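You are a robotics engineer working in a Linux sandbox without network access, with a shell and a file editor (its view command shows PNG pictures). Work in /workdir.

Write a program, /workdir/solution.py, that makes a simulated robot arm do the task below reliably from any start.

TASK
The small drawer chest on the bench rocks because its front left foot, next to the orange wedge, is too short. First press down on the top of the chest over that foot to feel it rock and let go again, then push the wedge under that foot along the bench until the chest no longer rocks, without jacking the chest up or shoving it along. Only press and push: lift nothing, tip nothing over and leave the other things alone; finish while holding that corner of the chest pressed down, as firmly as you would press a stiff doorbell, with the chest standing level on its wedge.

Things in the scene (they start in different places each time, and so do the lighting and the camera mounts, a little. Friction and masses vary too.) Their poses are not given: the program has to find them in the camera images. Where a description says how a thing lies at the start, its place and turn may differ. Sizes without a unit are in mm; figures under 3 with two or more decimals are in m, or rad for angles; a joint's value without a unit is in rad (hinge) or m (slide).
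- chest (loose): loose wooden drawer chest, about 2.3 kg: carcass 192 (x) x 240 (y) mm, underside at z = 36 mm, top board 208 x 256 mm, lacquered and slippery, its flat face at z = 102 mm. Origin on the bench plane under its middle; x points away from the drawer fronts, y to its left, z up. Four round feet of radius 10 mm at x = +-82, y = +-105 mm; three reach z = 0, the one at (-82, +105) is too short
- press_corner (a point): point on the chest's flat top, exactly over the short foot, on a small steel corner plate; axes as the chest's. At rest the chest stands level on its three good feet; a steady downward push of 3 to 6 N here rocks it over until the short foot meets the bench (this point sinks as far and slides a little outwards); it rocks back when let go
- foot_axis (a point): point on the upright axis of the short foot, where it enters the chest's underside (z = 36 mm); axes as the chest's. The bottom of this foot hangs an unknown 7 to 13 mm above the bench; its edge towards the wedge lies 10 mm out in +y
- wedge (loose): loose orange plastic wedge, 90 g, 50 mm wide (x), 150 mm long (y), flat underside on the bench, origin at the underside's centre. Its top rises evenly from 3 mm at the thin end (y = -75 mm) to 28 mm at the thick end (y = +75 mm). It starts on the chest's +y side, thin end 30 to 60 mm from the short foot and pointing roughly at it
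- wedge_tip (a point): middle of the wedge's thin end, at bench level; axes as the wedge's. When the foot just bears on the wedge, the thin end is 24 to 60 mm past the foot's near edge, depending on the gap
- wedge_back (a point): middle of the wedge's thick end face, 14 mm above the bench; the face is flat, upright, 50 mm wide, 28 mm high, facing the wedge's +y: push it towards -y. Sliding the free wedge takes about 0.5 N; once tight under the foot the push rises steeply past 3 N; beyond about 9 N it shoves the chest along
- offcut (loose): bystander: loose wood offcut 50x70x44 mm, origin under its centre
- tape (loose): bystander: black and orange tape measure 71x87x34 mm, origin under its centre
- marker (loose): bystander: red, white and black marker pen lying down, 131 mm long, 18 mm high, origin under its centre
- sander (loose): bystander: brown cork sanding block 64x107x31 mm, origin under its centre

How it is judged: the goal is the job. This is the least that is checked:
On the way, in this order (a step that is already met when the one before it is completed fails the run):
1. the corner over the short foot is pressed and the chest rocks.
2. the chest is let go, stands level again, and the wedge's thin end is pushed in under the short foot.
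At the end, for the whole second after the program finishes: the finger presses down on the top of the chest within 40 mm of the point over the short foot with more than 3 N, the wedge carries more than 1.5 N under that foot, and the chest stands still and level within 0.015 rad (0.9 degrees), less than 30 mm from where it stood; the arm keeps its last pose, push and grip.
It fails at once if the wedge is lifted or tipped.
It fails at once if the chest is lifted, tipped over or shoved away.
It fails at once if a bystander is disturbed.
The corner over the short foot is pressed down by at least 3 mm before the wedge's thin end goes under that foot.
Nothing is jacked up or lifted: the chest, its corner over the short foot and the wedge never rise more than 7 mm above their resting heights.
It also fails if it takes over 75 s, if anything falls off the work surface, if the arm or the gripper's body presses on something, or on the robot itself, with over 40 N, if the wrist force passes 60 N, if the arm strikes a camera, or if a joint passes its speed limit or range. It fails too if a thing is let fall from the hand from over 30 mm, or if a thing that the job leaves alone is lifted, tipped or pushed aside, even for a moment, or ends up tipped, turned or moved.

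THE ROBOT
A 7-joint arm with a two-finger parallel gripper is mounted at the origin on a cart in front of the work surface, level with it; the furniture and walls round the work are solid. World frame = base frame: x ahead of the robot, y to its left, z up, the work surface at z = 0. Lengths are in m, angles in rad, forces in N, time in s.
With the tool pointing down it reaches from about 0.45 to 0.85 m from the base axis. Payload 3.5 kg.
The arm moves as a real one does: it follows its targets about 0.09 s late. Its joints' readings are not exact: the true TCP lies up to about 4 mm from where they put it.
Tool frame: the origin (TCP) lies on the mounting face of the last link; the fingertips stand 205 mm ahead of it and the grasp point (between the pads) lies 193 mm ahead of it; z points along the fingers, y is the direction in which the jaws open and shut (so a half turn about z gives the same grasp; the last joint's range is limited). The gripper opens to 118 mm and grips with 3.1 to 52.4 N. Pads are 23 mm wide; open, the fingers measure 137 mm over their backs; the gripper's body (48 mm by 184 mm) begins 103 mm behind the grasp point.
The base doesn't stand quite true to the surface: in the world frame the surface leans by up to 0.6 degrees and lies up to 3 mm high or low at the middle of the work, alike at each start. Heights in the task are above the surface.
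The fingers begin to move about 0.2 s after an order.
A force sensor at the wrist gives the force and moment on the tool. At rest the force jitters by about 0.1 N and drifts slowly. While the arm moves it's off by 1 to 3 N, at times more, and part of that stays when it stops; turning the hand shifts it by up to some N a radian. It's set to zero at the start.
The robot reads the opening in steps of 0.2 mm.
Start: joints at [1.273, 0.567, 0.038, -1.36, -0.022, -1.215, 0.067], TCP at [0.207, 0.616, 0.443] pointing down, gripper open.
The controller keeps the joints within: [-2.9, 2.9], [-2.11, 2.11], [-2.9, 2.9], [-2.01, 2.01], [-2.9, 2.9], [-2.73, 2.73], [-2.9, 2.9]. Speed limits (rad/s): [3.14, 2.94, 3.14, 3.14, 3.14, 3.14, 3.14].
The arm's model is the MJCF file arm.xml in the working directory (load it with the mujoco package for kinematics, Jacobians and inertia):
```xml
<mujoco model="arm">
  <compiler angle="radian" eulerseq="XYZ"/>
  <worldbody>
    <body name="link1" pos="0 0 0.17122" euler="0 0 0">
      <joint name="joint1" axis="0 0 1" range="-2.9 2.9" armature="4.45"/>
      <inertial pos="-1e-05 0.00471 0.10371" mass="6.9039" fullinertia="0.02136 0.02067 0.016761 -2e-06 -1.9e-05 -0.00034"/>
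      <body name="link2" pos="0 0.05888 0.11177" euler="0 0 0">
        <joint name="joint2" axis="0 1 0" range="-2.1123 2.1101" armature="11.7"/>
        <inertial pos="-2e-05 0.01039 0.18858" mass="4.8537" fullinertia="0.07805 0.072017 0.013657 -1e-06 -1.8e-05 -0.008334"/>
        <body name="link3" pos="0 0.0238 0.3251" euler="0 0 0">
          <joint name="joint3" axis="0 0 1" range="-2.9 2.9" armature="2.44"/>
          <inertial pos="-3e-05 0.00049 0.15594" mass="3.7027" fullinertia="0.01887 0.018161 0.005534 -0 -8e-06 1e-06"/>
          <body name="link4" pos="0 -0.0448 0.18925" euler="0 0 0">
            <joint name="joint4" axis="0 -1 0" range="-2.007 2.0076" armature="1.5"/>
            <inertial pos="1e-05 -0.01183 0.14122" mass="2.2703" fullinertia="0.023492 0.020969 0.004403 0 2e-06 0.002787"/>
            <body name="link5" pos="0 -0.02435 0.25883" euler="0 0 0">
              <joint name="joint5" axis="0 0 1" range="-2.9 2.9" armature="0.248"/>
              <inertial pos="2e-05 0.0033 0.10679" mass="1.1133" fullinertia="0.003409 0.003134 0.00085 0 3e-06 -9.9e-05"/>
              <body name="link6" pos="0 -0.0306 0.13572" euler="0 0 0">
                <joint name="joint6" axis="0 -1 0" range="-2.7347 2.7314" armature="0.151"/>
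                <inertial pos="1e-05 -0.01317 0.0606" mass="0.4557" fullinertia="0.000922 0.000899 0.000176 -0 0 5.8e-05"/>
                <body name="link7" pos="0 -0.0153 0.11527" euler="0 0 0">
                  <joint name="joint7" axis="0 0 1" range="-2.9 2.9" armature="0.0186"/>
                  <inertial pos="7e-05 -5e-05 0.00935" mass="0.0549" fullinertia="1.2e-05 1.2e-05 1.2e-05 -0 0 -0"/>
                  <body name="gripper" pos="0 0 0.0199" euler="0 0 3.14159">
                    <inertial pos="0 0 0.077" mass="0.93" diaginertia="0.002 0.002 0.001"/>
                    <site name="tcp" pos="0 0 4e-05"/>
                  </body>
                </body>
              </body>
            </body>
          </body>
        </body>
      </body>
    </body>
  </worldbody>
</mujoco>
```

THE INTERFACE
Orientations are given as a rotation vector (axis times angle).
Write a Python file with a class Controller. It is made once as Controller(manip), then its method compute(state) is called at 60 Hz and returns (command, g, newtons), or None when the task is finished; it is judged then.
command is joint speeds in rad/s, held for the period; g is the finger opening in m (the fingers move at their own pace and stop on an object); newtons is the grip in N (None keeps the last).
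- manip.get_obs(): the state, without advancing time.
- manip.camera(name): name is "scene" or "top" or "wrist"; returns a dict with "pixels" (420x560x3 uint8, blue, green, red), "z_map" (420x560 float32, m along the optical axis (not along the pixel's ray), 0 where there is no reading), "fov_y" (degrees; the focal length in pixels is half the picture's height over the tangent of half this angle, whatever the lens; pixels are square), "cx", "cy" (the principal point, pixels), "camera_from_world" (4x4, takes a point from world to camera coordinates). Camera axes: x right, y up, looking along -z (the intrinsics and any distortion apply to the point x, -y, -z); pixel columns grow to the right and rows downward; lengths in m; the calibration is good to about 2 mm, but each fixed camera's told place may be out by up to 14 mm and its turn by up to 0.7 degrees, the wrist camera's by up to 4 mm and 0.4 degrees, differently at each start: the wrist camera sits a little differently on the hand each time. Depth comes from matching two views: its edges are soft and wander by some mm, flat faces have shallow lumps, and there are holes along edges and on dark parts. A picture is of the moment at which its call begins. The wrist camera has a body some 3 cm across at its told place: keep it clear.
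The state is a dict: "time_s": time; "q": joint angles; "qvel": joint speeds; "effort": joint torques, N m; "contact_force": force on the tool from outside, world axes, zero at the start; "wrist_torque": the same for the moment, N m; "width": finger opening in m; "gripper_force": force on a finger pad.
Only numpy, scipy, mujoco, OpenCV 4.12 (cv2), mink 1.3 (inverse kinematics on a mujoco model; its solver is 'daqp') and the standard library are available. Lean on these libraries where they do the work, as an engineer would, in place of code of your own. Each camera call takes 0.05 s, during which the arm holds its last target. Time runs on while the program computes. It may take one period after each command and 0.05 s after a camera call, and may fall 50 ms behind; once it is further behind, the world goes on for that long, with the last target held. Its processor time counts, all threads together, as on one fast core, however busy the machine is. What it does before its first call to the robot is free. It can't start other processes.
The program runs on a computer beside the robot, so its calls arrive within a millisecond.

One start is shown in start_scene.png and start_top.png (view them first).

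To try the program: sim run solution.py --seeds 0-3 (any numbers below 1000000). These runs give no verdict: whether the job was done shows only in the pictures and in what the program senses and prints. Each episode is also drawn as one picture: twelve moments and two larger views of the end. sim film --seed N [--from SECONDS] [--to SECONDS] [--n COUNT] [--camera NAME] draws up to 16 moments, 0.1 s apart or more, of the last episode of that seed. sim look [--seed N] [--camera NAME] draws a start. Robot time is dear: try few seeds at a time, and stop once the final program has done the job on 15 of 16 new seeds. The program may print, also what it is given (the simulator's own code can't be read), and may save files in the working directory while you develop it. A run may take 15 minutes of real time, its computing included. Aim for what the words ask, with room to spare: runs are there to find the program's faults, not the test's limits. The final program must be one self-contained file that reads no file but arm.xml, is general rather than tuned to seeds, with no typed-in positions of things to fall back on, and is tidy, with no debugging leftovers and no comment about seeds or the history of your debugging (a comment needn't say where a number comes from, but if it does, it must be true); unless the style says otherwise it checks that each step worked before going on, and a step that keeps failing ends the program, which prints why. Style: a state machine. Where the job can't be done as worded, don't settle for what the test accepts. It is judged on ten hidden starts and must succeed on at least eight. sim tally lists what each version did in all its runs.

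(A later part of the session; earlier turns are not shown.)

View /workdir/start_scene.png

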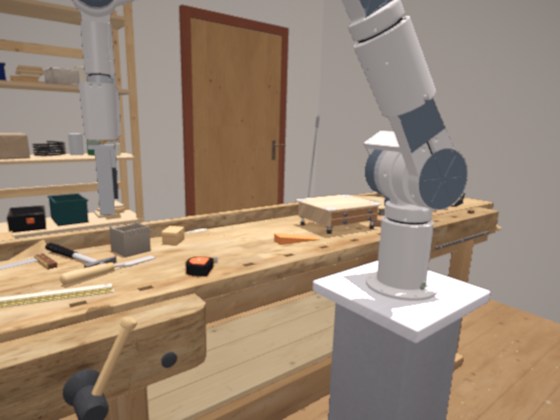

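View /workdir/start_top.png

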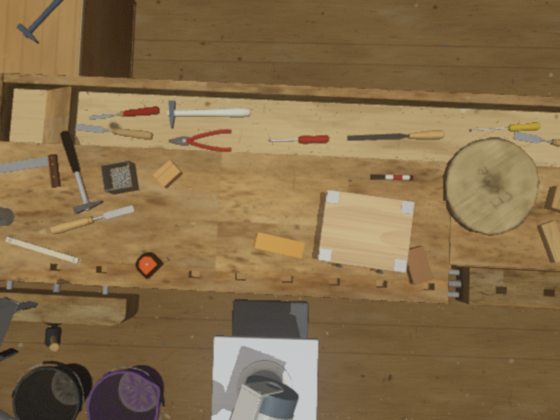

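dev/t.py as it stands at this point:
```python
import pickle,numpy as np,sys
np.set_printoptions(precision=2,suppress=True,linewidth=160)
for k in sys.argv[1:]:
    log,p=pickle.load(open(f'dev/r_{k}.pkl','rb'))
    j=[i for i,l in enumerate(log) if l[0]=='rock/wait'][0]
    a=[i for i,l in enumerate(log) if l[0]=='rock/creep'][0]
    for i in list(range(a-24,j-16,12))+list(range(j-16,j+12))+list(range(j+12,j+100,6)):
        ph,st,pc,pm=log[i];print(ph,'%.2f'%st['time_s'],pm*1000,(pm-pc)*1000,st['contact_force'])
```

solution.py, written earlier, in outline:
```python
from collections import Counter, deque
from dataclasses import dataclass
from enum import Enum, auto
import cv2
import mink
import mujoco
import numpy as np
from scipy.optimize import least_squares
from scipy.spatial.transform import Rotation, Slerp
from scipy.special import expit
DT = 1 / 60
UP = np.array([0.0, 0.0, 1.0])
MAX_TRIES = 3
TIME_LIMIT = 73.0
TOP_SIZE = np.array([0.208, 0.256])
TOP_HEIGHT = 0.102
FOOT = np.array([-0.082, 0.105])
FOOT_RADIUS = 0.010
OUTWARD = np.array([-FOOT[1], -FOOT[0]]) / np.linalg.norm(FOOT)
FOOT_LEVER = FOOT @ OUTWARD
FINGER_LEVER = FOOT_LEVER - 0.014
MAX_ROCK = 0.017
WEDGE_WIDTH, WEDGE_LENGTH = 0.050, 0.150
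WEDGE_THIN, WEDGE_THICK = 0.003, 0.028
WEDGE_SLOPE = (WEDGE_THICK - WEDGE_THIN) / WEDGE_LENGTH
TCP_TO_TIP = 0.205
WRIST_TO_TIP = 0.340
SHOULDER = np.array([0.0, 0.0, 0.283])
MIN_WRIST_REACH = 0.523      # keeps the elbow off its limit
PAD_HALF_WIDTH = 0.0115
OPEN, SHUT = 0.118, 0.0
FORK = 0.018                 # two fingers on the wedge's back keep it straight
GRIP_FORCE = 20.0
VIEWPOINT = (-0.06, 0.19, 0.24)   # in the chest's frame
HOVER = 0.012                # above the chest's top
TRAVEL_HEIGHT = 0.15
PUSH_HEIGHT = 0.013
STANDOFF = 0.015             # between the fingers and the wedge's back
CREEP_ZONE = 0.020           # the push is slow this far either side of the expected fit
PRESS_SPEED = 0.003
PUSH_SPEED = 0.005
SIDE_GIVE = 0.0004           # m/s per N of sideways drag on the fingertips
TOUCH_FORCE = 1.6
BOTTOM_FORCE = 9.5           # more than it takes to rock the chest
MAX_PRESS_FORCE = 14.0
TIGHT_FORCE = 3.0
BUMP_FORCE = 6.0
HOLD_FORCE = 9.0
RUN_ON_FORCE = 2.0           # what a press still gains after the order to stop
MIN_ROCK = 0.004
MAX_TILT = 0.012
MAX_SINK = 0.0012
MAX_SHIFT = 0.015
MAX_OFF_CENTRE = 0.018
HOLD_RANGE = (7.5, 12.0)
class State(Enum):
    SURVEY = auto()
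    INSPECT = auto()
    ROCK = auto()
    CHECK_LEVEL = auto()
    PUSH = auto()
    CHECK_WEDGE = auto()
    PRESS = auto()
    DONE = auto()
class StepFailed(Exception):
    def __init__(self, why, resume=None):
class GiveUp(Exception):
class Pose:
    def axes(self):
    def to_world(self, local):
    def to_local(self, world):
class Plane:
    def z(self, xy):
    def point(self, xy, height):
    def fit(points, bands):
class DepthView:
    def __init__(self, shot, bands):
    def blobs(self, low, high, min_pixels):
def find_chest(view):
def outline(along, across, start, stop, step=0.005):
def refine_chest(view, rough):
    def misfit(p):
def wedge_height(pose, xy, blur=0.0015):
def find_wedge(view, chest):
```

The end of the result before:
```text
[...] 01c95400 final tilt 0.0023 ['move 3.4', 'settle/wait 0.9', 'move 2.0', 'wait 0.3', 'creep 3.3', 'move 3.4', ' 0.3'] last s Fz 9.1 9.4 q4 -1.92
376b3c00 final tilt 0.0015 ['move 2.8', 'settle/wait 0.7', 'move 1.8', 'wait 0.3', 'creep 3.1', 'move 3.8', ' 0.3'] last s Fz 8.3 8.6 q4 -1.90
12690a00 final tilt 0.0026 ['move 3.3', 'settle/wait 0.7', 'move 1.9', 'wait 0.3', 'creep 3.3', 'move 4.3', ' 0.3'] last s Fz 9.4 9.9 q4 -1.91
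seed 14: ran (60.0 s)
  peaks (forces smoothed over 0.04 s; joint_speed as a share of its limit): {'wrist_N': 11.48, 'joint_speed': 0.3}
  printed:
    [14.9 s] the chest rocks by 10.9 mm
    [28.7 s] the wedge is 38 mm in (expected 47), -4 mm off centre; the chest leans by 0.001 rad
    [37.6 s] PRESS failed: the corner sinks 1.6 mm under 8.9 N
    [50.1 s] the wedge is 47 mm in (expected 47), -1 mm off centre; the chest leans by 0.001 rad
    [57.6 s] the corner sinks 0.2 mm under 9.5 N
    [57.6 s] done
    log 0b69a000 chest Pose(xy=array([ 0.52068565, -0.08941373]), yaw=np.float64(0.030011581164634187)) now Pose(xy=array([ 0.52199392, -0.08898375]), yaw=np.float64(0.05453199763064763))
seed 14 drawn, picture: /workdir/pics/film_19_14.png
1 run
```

```bash
cd /workdir; cat > dev/t.py <<'E'
import pickle,numpy as np,sys,cv2
sys.path.insert(0,'.')
from solution import *
for k in sys.argv[1:]:
    log,p=pickle.load(open(f'dev/r_{k}.pkl','rb'))
    c=find_chest(DepthView(p[0][1],(.02,.01,.006)));print(k);ims=[]
    for n,s in p[1:-1]:
        v=DepthView(s,(.012,.005,.002));c,t=refine_chest(v,c);print('  ',(c.to_world(FOOT)*1000).round(1),round(c.yaw,4))
        G=np.stack(np.meshgrid(np.linspace(.35,.70,420),np.linspace(.15,-.15,360)),-1).reshape(-1,2)
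        P=np.c_[G,v.bench.z(G)+.102,np.ones(len(G))]@s['camera_from_world'].T;f=210/np.tan(np.radians(s['fov_y']/2))
        u=(s['cx']+f*P[:,0]/-P[:,2]).reshape(360,420).astype('f');w=(s['cy']-f*P[:,1]/-P[:,2]).reshape(360,420).astype('f')
        im=cv2.remap(s['pixels'],u,w,1)
        q=c.to_world(np.array([[1,1],[1,-1],[-1,-1],[-1,1]])*TOP_SIZE/2);cv2.polylines(im,[np.c_[(q[:,0]-.35)*1197,(.15-q[:,1])*1197].round().astype('i')],True,(255,0,0),1);ims.append(im)
    if k==sys.argv[1]:cv2.imwrite('dev/a.png',np.vstack([np.hstack(ims[:3]),np.hstack(ims[2:5])]))
E
python dev/t.py 0b69a000 376b3c00 12690a00
```

View /workdir/dev/a.png

```text
0b69a000
   [435.6  13.1] 0.03
   [434.6  12. ] 0.0456
   [434.1  11.9] 0.0513
   [435.2  12.3] 0.0441
   [434.4  11.4] 0.0545
376b3c00
   [410.9 111.6] -0.1359
   [410.5 111.5] -0.1354
   [410.4 111.4] -0.1293
12690a00
   [427.7   5.8] -0.2254
   [428.   6.] -0.2303
   [428.2   6.1] -0.2331
```

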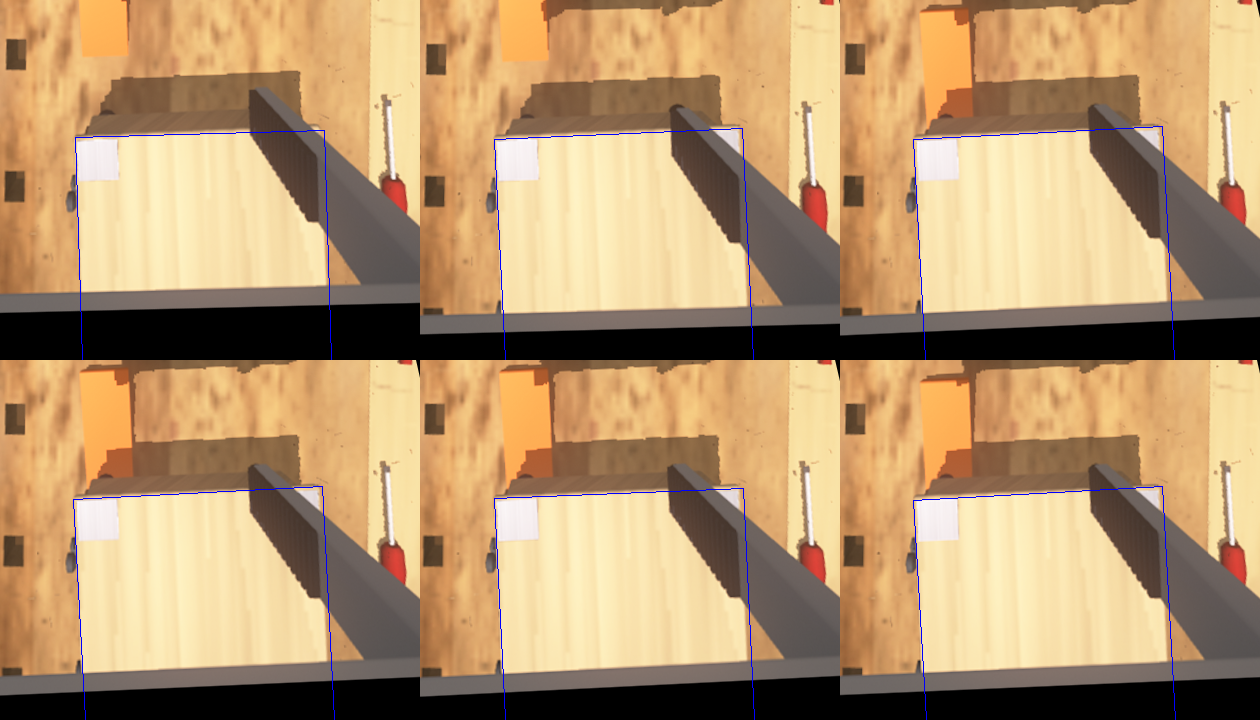

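```bash
cd /workdir; sed -n '/^class Controller/,$p' solution.py; sed -n 20,85p solution.py; sim run solution.py --seeds 1000-1007
```

```text
class Controller:
    def __init__(self, manip):
        self.manip = manip
        self.arm = Arm()
        self.time = 0.0
        self.view = None          # latest close view
        self.chest = self.wedge = None
        self.chest_start = None   # where the chest stood at first
        self.top_z = None         # fingertip height on touching the level chest
        self.z_bias = 0.0         # height by touch less height by camera
        self.gap = None           # between the short foot and the bench
        self.machine = self.run()

    def compute(self, state):
        self.time = state["time_s"]
        self.arm.sense(state)
        if self.time > TIME_LIMIT:
            self.report("stopped: out of time")
            return None
        speeds = next(self.machine, None)
        return None if speeds is None else (speeds, self.arm.opening, GRIP_FORCE)

    def report(self, text):
        print(f"[{self.time:4.1f} s] {text}")

    def run(self):
        handlers = {
            State.SURVEY: self.survey,
            State.INSPECT: self.inspect,
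            State.ROCK: self.rock,
            State.CHECK_LEVEL: self.check_level,
            State.PUSH: self.push,
            State.CHECK_WEDGE: self.check_wedge,
            State.PRESS: self.press,
        }
        failures = Counter()
        state = State.SURVEY
        while state is not State.DONE:
            try:
                state = yield from handlers[state]()
            except (StepFailed, GiveUp) as failure:
                self.report(f"{state.name} failed: {failure}")
                failures[state] += 1
                if isinstance(failure, GiveUp) or failures[state] >= MAX_TRIES:
                    self.report("stopped: the job is not done")
                    yield from self.rise()
                    return
                state = failure.resume or state
        self.report("done")

    # States

    def survey(self):
        """Find the chest with the overhead camera."""
        yield from self.arm.wait(0.1)
        self.chest = find_chest(DepthView(self.manip.camera("top"), (0.02, 0.01, 0.006)))
        return State.INSPECT

    def inspect(self):
        """Measure the chest and the wedge from close by."""
        yield from self.look()
        return State.ROCK

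    def rock(self):
        """Press the corner until the short foot meets the bench, then let go."""
        arm = self.arm
        hover, force = yield from self.touch_corner(State.INSPECT)
        touch, top_z = arm.target, arm.tip[2]

        def bottomed_out():
            sunk = top_z - arm.tip[2] > MIN_ROCK
            return force()[2] > (BOTTOM_FORCE if sunk else MAX_PRESS_FORCE)

        # The fingers go with the corner, so that they press without dragging it.
        swing = self.swing()
        bottomed = yield from arm.creep(PRESS_SPEED * swing, MAX_ROCK * np.linalg.norm(swing),
                                        bottomed_out, lambda: SIDE_GIVE * force() * [1, 1, 0])
        gap = (top_z - arm.tip[2]) * FOOT_LEVER / FINGER_LEVER
        yield from arm.wait(0.2)
        yield from arm.move(touch - (hover[2] - touch[2]) * swing, speed=0.012)
        if not bottomed or gap < MIN_ROCK:
            raise StepFailed(f"no proper rock: the corner sank {gap * 1000:.1f} mm",
                             State.INSPECT)
        self.gap, self.top_z = gap, top_z
        self.z_bias = top_z - self.corner()[2]
        self.report(f"the chest rocks by {gap * 1000:.1f} mm")
        return State.CHECK_LEVEL

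    def check_level(self):
        """See that the chest has rocked back."""
        tilt = yield from self.look()
        if tilt > MAX_TILT:
            raise StepFailed(f"the chest still leans by {tilt:.3f} rad")
        return State.PUSH

    def push(self):
        """Push the wedge's back straight at the short foot until it is tight."""
        arm = self.arm
        foot = self.chest.to_world(FOOT)
        dx, dy = self.wedge.to_world([0, WEDGE_LENGTH / 2]) - foot
        lane = Pose(foot, np.arctan2(-dx, dy))

        def behind(distance):
            """Fingertip place that touches a wedge back this far from the foot."""
            return self.view.bench.point(lane.to_world([0, distance + PAD_HALF_WIDTH]),
                                         PUSH_HEIGHT + self.z_bias)

        now = np.hypot(dx, dy)
        fit = FOOT_RADIUS + WEDGE_LENGTH - self.expected_depth()
        slow = min(fit + CREEP_ZONE, now + STANDOFF)
        start, end = behind(now + STANDOFF), behind(fit - CREEP_ZONE)
        forward = (end - start) / np.linalg.norm(end - start)
        landing = np.abs(lane.to_local(self.view.xy) - lane.to_local(start[:2])) < [0.024, 0.015]
        if np.count_nonzero(self.view.height[landing.all(axis=-1)] > PUSH_HEIGHT) > 30:
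            raise StepFailed("no room for the fingers behind the wedge", State.CHECK_LEVEL)

        arm.opening = FORK
        yield from arm.move(start + 0.05 * UP, hand_rotation(lane.yaw, start, end))
        yield from arm.settle()
        zero = arm.tare()

        def bumped():
            return np.linalg.norm(arm.force() - zero) > BUMP_FORCE

        if not (yield from arm.move(start, speed=0.04, stop=bumped)):
            raise StepFailed("the fingers met something behind the wedge", State.CHECK_LEVEL)
        tight = False
        if (yield from arm.move(behind(slow), speed=0.025, stop=bumped)):
            yield from arm.wait(0.45)
            zero = arm.tare()
            tight = yield from arm.creep(
                PUSH_SPEED * forward, np.linalg.norm(end - arm.target),
                lambda: (zero - arm.force()) @ forward > TIGHT_FORCE)
        yield from arm.move(arm.target - STANDOFF * forward, speed=0.02)
        if not tight:
            raise StepFailed("the wedge did not tighten where expected", State.CHECK_LEVEL)
        return State.CHECK_WEDGE

    def check_wedge(self):
        """See that the wedge lies under the foot and has not jacked the chest up."""
        tilt = yield from self.look()
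        x, y = self.wedge.to_local(self.chest.to_world(FOOT))
        depth = y + WEDGE_LENGTH / 2 + FOOT_RADIUS
        self.report(f"the wedge is {depth * 1000:.0f} mm in (expected "
                    f"{self.expected_depth() * 1000:.0f}), {x * 1000:.0f} mm off centre; "
                    f"the chest leans by {tilt:.3f} rad")
        if abs(x) > MAX_OFF_CENTRE or tilt > MAX_TILT:
            raise StepFailed("the chest does not stand squarely on the wedge")
        if depth < self.expected_depth() - CREEP_ZONE:
            raise StepFailed("the wedge is short of its place", State.PUSH)
        return State.PRESS

    def press(self):
        """Press the corner firmly, and keep it pressed if it no longer gives."""
        arm = self.arm
        hover, force = yield from self.touch_corner(State.CHECK_WEDGE)
        yield from arm.creep(-PRESS_SPEED * UP, 0.004,
                             lambda: force()[2] > HOLD_FORCE - RUN_ON_FORCE)
        yield from arm.wait(0.8)
        load, sink = force(20)[2], self.top_z - arm.tip[2]
        outcome = f"the corner sinks {sink * 1000:.1f} mm under {load:.1f} N"
        if abs(sink) > MAX_SINK or not HOLD_RANGE[0] < load < HOLD_RANGE[1]:
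            yield from arm.move(hover, speed=0.015)
            raise StepFailed(outcome, State.CHECK_LEVEL if sink > MAX_SINK else State.PRESS)
        self.report(outcome)
        return State.DONE

    # Parts that the states share

    def corner(self):
        """The point on the chest's top over the short foot, as the camera saw it."""
        return self.view.bench.point(self.chest.to_world(FOOT), TOP_HEIGHT)

    def swing(self):
        """The corner's motion for each unit that it sinks: down and outwards."""
        return np.append(self.chest.axes @ OUTWARD * TOP_HEIGHT / FINGER_LEVER, -1.0)

    def expected_depth(self):
        """How far past the foot's near edge the thin end lies when the foot bears."""
        return (self.gap - WEDGE_THIN) / WEDGE_SLOPE

    def rise(self):
        """Go straight up until the fingers are clear of everything."""
        if self.arm.target[2] < TRAVEL_HEIGHT:
            yield from self.arm.move(np.append(self.arm.target[:2], TRAVEL_HEIGHT))

    def look(self):
        """Update the chest and the wedge from the wrist camera; give the chest's tilt."""
        arm = self.arm
        viewpoint = np.append(self.chest.to_world(VIEWPOINT[:2]), VIEWPOINT[2])
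        yield from self.rise()
        arm.opening = OPEN
        yield from arm.move(viewpoint, hand_rotation(self.chest.yaw, viewpoint), speed=0.2)
        yield from arm.settle()
        self.view = DepthView(self.manip.camera("wrist"), (0.012, 0.005, 0.002))
        self.chest, tilt = refine_chest(self.view, self.chest)
        self.wedge = find_wedge(self.view, self.chest)
        self.chest_start = self.chest_start or self.chest
        if np.linalg.norm(self.chest.xy - self.chest_start.xy) > MAX_SHIFT:
            raise GiveUp("the chest has been shoved along")
        return tilt

    def touch_corner(self, resume):
        """Lower the shut fingers onto the corner; after a miss, go back to `resume`.

        Gives the place the descent began from, and a gauge of the contact force.
        """
        arm = self.arm
        corner = self.corner() + self.z_bias * UP
        hover = corner + HOVER * UP
        rotation = hand_rotation(self.chest.yaw, corner, corner + MAX_ROCK * self.swing())
        arm.opening = SHUT
        yield from arm.move(hover, rotation, speed=0.09)
        yield from arm.settle(0.6)
        zero = arm.tare()

        def force(samples=3):
            return arm.force(samples) - zero

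        if not (yield from arm.creep(-PRESS_SPEED * UP, 2 * HOVER,
                                     lambda: force()[2] > TOUCH_FORCE)):
            raise StepFailed("the fingers did not meet the chest's top", resume)
        return hover, force
from scipy.optimize import least_squares
from scipy.spatial.transform import Rotation, Slerp
from scipy.special import expit

DT = 1 / 60
UP = np.array([0.0, 0.0, 1.0])
MAX_TRIES = 3
TIME_LIMIT = 73.0

# Chest, in its own frame.
TOP_SIZE = np.array([0.208, 0.256])
TOP_HEIGHT = 0.102
FOOT = np.array([-0.082, 0.105])
FOOT_RADIUS = 0.010
# It rocks about the diagonal through the short foot's two neighbours.
OUTWARD = np.array([-FOOT[1], -FOOT[0]]) / np.linalg.norm(FOOT)
FOOT_LEVER = FOOT @ OUTWARD
# On the sloping top the fingertips bear with their inner edge.
FINGER_LEVER = FOOT_LEVER - 0.014
MAX_ROCK = 0.017

# Wedge.
WEDGE_WIDTH, WEDGE_LENGTH = 0.050, 0.150
WEDGE_THIN, WEDGE_THICK = 0.003, 0.028
WEDGE_SLOPE = (WEDGE_THICK - WEDGE_THIN) / WEDGE_LENGTH

# Arm and hand.
TCP_TO_TIP = 0.205
WRIST_TO_TIP = 0.340
SHOULDER = np.array([0.0, 0.0, 0.283])
MIN_WRIST_REACH = 0.523      # keeps the elbow off its limit
PAD_HALF_WIDTH = 0.0115
OPEN, SHUT = 0.118, 0.0
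FORK = 0.018                 # two fingers on the wedge's back keep it straight
GRIP_FORCE = 20.0

# Places of the fingertips.
VIEWPOINT = (-0.06, 0.19, 0.24)   # in the chest's frame
HOVER = 0.012                # above the chest's top
TRAVEL_HEIGHT = 0.15
PUSH_HEIGHT = 0.013
STANDOFF = 0.015             # between the fingers and the wedge's back
CREEP_ZONE = 0.020           # the push is slow this far either side of the expected fit

# Speeds near contact. Much slower, the joints stick and the force comes in jumps.
PRESS_SPEED = 0.003
PUSH_SPEED = 0.005
SIDE_GIVE = 0.0004           # m/s per N of sideways drag on the fingertips

# Forces.
TOUCH_FORCE = 1.6
BOTTOM_FORCE = 9.5           # more than it takes to rock the chest
MAX_PRESS_FORCE = 14.0
TIGHT_FORCE = 3.0
BUMP_FORCE = 6.0
HOLD_FORCE = 9.0
RUN_ON_FORCE = 2.0           # what a press still gains after the order to stop

# What the checks accept.
MIN_ROCK = 0.004
MAX_TILT = 0.012
MAX_SINK = 0.0012
MAX_SHIFT = 0.015
MAX_OFF_CENTRE = 0.018
HOLD_RANGE = (7.5, 12.0)

seed 1000: ran (39.72 s)
  peaks (forces smoothed over 0.04 s; joint_speed as a share of its limit): {'wrist_N': 11.79, 'joint_speed': 0.26}
  printed:
    [15.0 s] the chest rocks by 10.3 mm
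    [30.9 s] the wedge is 45 mm in (expected 44), -2 mm off centre; the chest leans by 0.000 rad
    [38.4 s] the corner sinks 0.1 mm under 9.1 N
    [38.4 s] done
seed 1001: ran (38.33 s)
  peaks (forces smoothed over 0.04 s; joint_speed as a share of its limit): {'wrist_N': 12.04, 'joint_speed': 0.32}
  printed:
    [14.3 s] the chest rocks by 7.3 mm
    [29.5 s] the wedge is 29 mm in (expected 26), -1 mm off centre; the chest leans by 0.001 rad
    [37.0 s] the corner sinks 0.2 mm under 9.3 N
    [37.0 s] done
seed 1002: ran (42.5 s)
  peaks (forces smoothed over 0.04 s; joint_speed as a share of its limit): {'wrist_N': 12.15, 'joint_speed': 0.28}
  printed:
    [18.3 s] the chest rocks by 9.0 mm
    [33.6 s] the wedge is 39 mm in (expected 36), -4 mm off centre; the chest leans by 0.001 rad
    [41.2 s] the corner sinks 0.1 mm under 9.3 N
    [41.2 s] done
seed 1003: ran (38.15 s)
  peaks (forces smoothed over 0.04 s; joint_speed as a share of its limit): {'wrist_N': 11.6, 'joint_speed': 0.3}
  printed:
    [13.7 s] the chest rocks by 11.4 mm
    [29.3 s] the wedge is 52 mm in (expected 51), -3 mm off centre; the chest leans by 0.001 rad
    [36.9 s] the corner sinks 0.1 mm under 9.0 N
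    [36.9 s] done
seed 1004: ran (41.37 s)
  peaks (forces smoothed over 0.04 s; joint_speed as a share of its limit): {'wrist_N': 11.9, 'joint_speed': 0.29}
  printed:
    [17.2 s] the chest rocks by 10.6 mm
    [32.5 s] the wedge is 50 mm in (expected 46), -4 mm off centre; the chest leans by 0.001 rad
    [40.1 s] the corner sinks 0.2 mm under 9.0 N
    [40.1 s] done
seed 1005: ran (40.87 s)
  peaks (forces smoothed over 0.04 s; joint_speed as a share of its limit): {'wrist_N': 11.0, 'joint_speed': 0.3}
  printed:
    [15.6 s] the chest rocks by 12.3 mm
    [32.0 s] the wedge is 55 mm in (expected 56), -0 mm off centre; the chest leans by 0.001 rad
    [39.6 s] the corner sinks 0.2 mm under 9.2 N
    [39.6 s] done
seed 1006: ran (39.35 s)
  peaks (forces smoothed over 0.04 s; joint_speed as a share of its limit): {'wrist_N': 11.6, 'joint_speed': 0.27}
  printed:
    [14.0 s] the chest rocks by 12.3 mm
    [30.5 s] the wedge is 55 mm in (expected 56), -2 mm off centre; the chest leans by 0.001 rad
    [38.0 s] the corner sinks 0.1 mm under 8.9 N
    [38.0 s] done
seed 1007: ran (39.07 s)
  peaks (forces smoothed over 0.04 s; joint_speed as a share of its limit): {'wrist_N': 11.83, 'joint_speed': 0.27}
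  printed:
    [13.9 s] the chest rocks by 10.9 mm
    [30.2 s] the wedge is 47 mm in (expected 48), -4 mm off centre; the chest leans by 0.001 rad
    [37.8 s] the corner sinks 0.2 mm under 9.1 N
    [37.8 s] done
seed 1000 drawn, picture: /workdir/pics/film_27_1000.png
seed 1001 drawn, picture: /workdir/pics/film_27_1001.png
seed 1002 drawn, picture: /workdir/pics/film_27_1002.png
seed 1003 drawn, picture: /workdir/pics/film_27_1003.png
seed 1004 drawn, picture: /workdir/pics/film_27_1004.png
seed 1005 drawn, picture: /workdir/pics/film_27_1005.png
seed 1006 drawn, picture: /workdir/pics/film_27_1006.png
seed 1007 drawn, picture: /workdir/pics/film_27_1007.png
8 run
```

```bash
cd /workdir; sim run solution.py --seeds 1008-1015 | grep -v drawn; sim tally; python - <<'E'
import cv2,glob,numpy as np
fs=[glob.glob(f'pics/film_*_{s}.png')[0] for s in range(1000,1016)]
ims=[cv2.resize(cv2.imread(f)[675:],None,fx=.5,fy=.5,interpolation=cv2.INTER_AREA) for f in fs];ims+=[ims[0]*0]*2
cv2.imwrite('dev/a.png',np.vstack([np.hstack(ims[i:i+3]) for i in range(0,18,3)]))
E
sim film --seed 1013 --from 17 --to 31 --n 12 --camera wrist
```

View /workdir/dev/a.png

```text
seed 1008: ran (44.53 s)
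  peaks (forces smoothed over 0.04 s; joint_speed as a share of its limit): {'wrist_N': 11.78, 'joint_speed': 0.31}
  printed:
    [19.1 s] the chest rocks by 13.1 mm
    [35.7 s] the wedge is 62 mm in (expected 61), -5 mm off centre; the chest leans by 0.001 rad
    [43.2 s] the corner sinks 0.2 mm under 9.3 N
    [43.2 s] done
seed 1009: ran (40.93 s)
  peaks (forces smoothed over 0.04 s; joint_speed as a share of its limit): {'wrist_N': 12.19, 'joint_speed': 0.26}
  printed:
    [16.1 s] the chest rocks by 12.0 mm
    [32.0 s] the wedge is 56 mm in (expected 54), -4 mm off centre; the chest leans by 0.001 rad
    [39.6 s] the corner sinks 0.1 mm under 9.2 N
    [39.6 s] done
seed 1010: ran (39.23 s)
  peaks (forces smoothed over 0.04 s; joint_speed as a share of its limit): {'wrist_N': 11.79, 'joint_speed': 0.31}
  printed:
    [13.9 s] the chest rocks by 12.0 mm
    [30.3 s] the wedge is 55 mm in (expected 54), -1 mm off centre; the chest leans by 0.000 rad
    [37.9 s] the corner sinks 0.1 mm under 9.5 N
    [37.9 s] done
seed 1011: ran (38.27 s)
  peaks (forces smoothed over 0.04 s; joint_speed as a share of its limit): {'wrist_N': 11.43, 'joint_speed': 0.26}
  printed:
    [14.4 s] the chest rocks by 7.7 mm
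    [29.4 s] the wedge is 29 mm in (expected 28), -3 mm off centre; the chest leans by 0.001 rad
    [37.0 s] the corner sinks 0.2 mm under 9.0 N
    [37.0 s] done
seed 1012: ran (40.47 s)
  peaks (forces smoothed over 0.04 s; joint_speed as a share of its limit): {'wrist_N': 11.68, 'joint_speed': 0.29}
  printed:
    [15.8 s] the chest rocks by 10.1 mm
    [31.6 s] the wedge is 44 mm in (expected 42), -6 mm off centre; the chest leans by 0.001 rad
    [39.2 s] the corner sinks 0.1 mm under 9.4 N
    [39.2 s] done
seed 1013: ran (41.65 s)
  peaks (forces smoothed over 0.04 s; joint_speed as a share of its limit): {'wrist_N': 11.88, 'joint_speed': 0.41}
  printed:
    [16.7 s] the chest rocks by 11.6 mm
    [32.8 s] the wedge is 51 mm in (expected 52), -0 mm off centre; the chest leans by 0.001 rad
    [40.4 s] the corner sinks 0.2 mm under 9.3 N
    [40.4 s] done
seed 1014: ran (40.42 s)
  peaks (forces smoothed over 0.04 s; joint_speed as a share of its limit): {'wrist_N': 11.78, 'joint_speed': 0.33}
  printed:
    [15.4 s] the chest rocks by 10.0 mm
    [31.6 s] the wedge is 45 mm in (expected 42), -5 mm off centre; the chest leans by 0.001 rad
    [39.1 s] the corner sinks 0.0 mm under 9.2 N
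    [39.1 s] done
seed 1015: ran (37.03 s)
  peaks (forces smoothed over 0.04 s; joint_speed as a share of its limit): {'wrist_N': 12.01, 'joint_speed': 0.26}
  printed:
    [13.1 s] the chest rocks by 7.1 mm
    [28.1 s] the wedge is 26 mm in (expected 25), -1 mm off centre; the chest leans by 0.000 rad
    [35.7 s] the corner sinks 0.2 mm under 9.2 N
    [35.7 s] done
8 run
version 1, dev/probe.py: 4 runs, on seeds 0-3; peak wrist force 0 N, highest fall 0 mm, largest shift of a thing to be left alone 0 mm
version 2, dev/probe2.py: 2 runs, on seeds 1,15; peak wrist force 14 N, highest fall 0 mm, largest shift of a thing to be left alone 0 mm
version 3, dev/d.py: 2 runs, on seeds 1-2; peak wrist force 15 N, highest fall 0 mm, largest shift of a thing to be left alone 0 mm
version 4, dev/d.py: 6 runs, on seeds 2-7; peak wrist force 13 N, highest fall 0 mm, largest shift of a thing to be left alone 0 mm
version 5, dev/d.py: 4 runs, on seeds 3,6,16,18; peak wrist force 12 N, highest fall 0 mm, largest shift of a thing to be left alone 0 mm
version 6, dev/f.py: 1 runs, on seeds 14; peak wrist force 12 N, highest fall 0 mm, largest shift of a thing to be left alone 0 mm
version 7, solution.py as it stands: 16 runs, on seeds 1000-1015; peak wrist force 12 N, highest fall 0 mm, largest shift of a thing to be left alone 0 mm
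picture: /workdir/pics/part_0_1013.png
```

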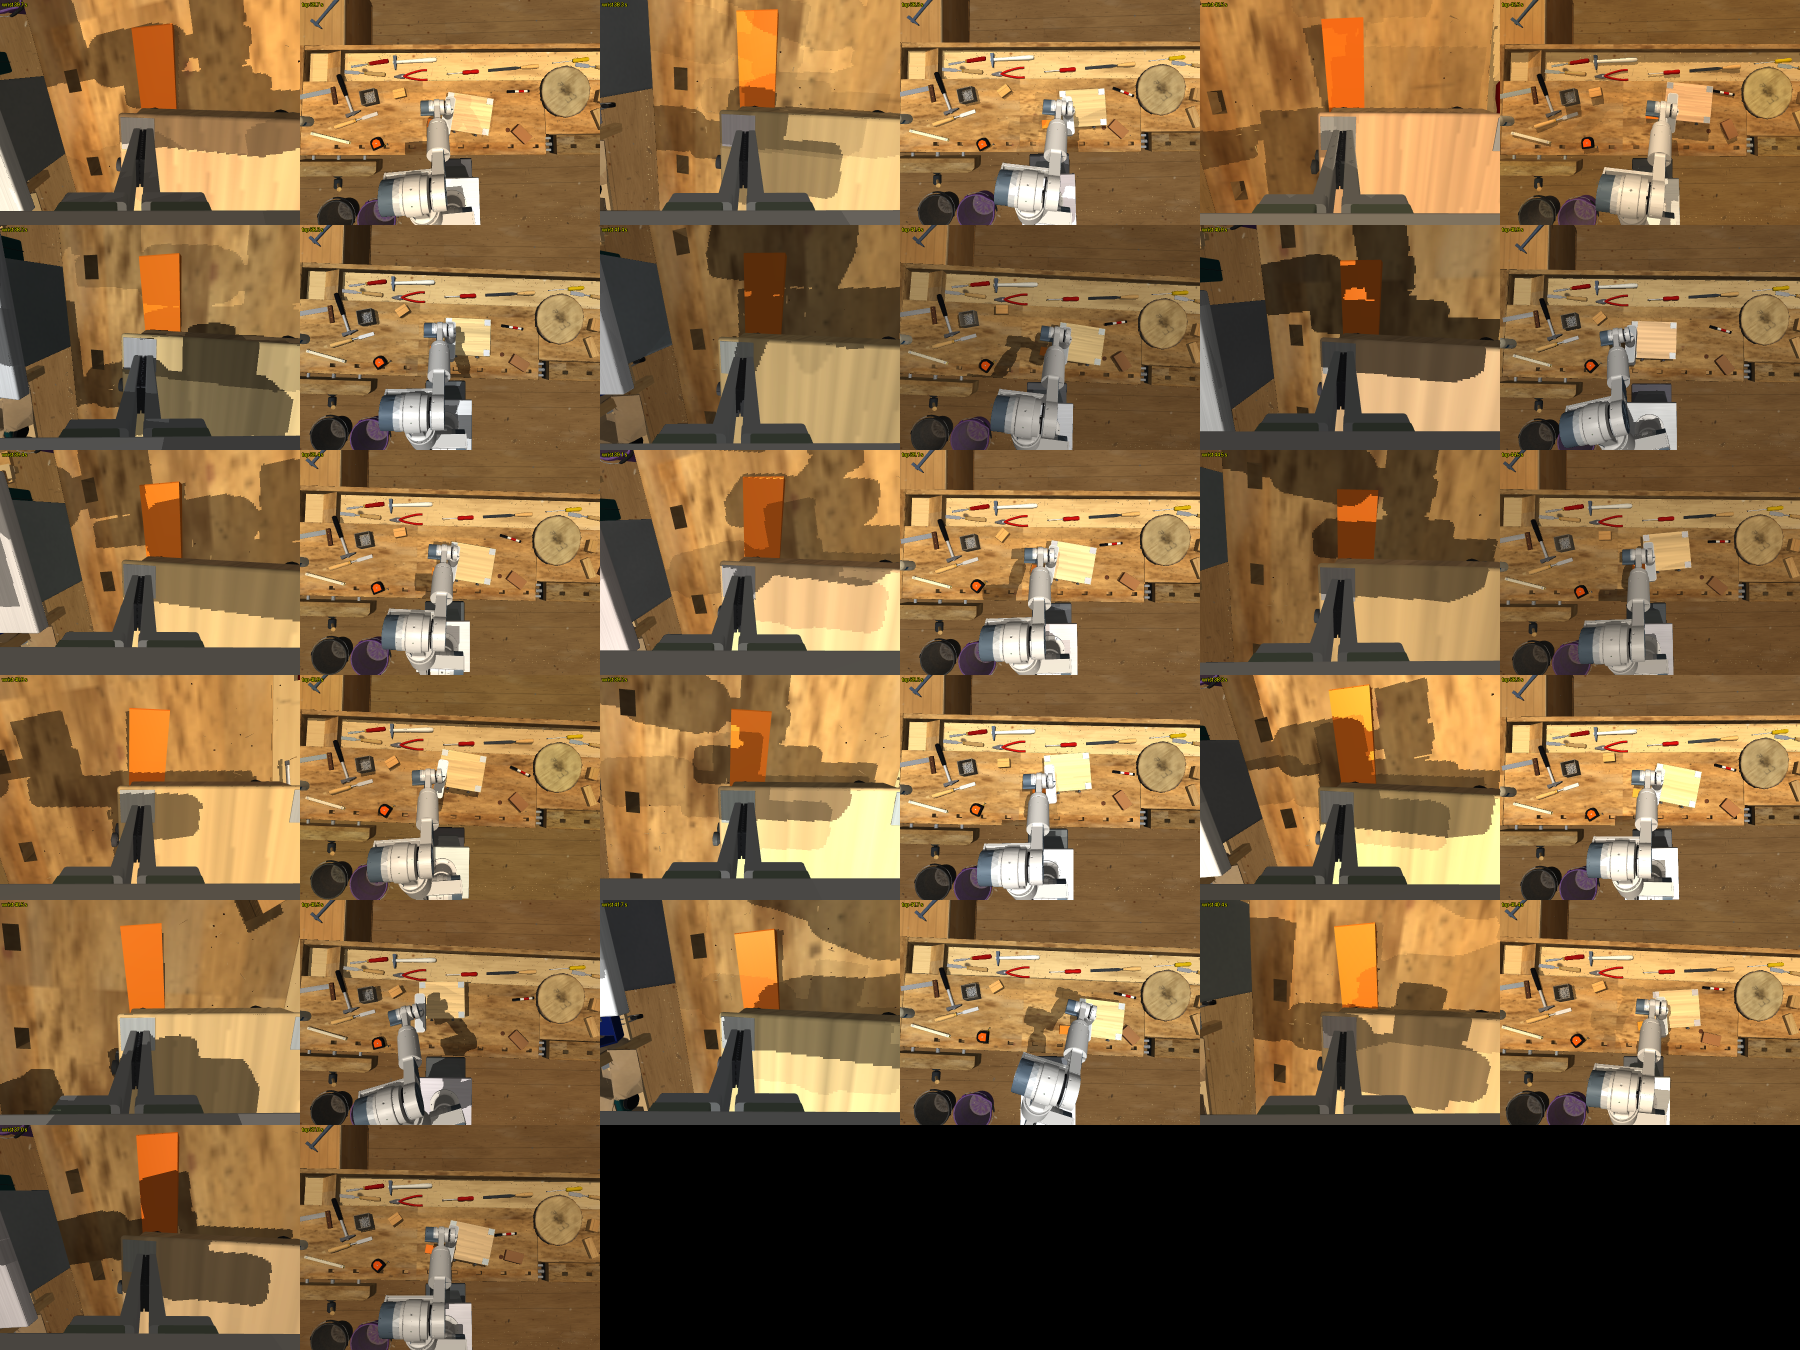

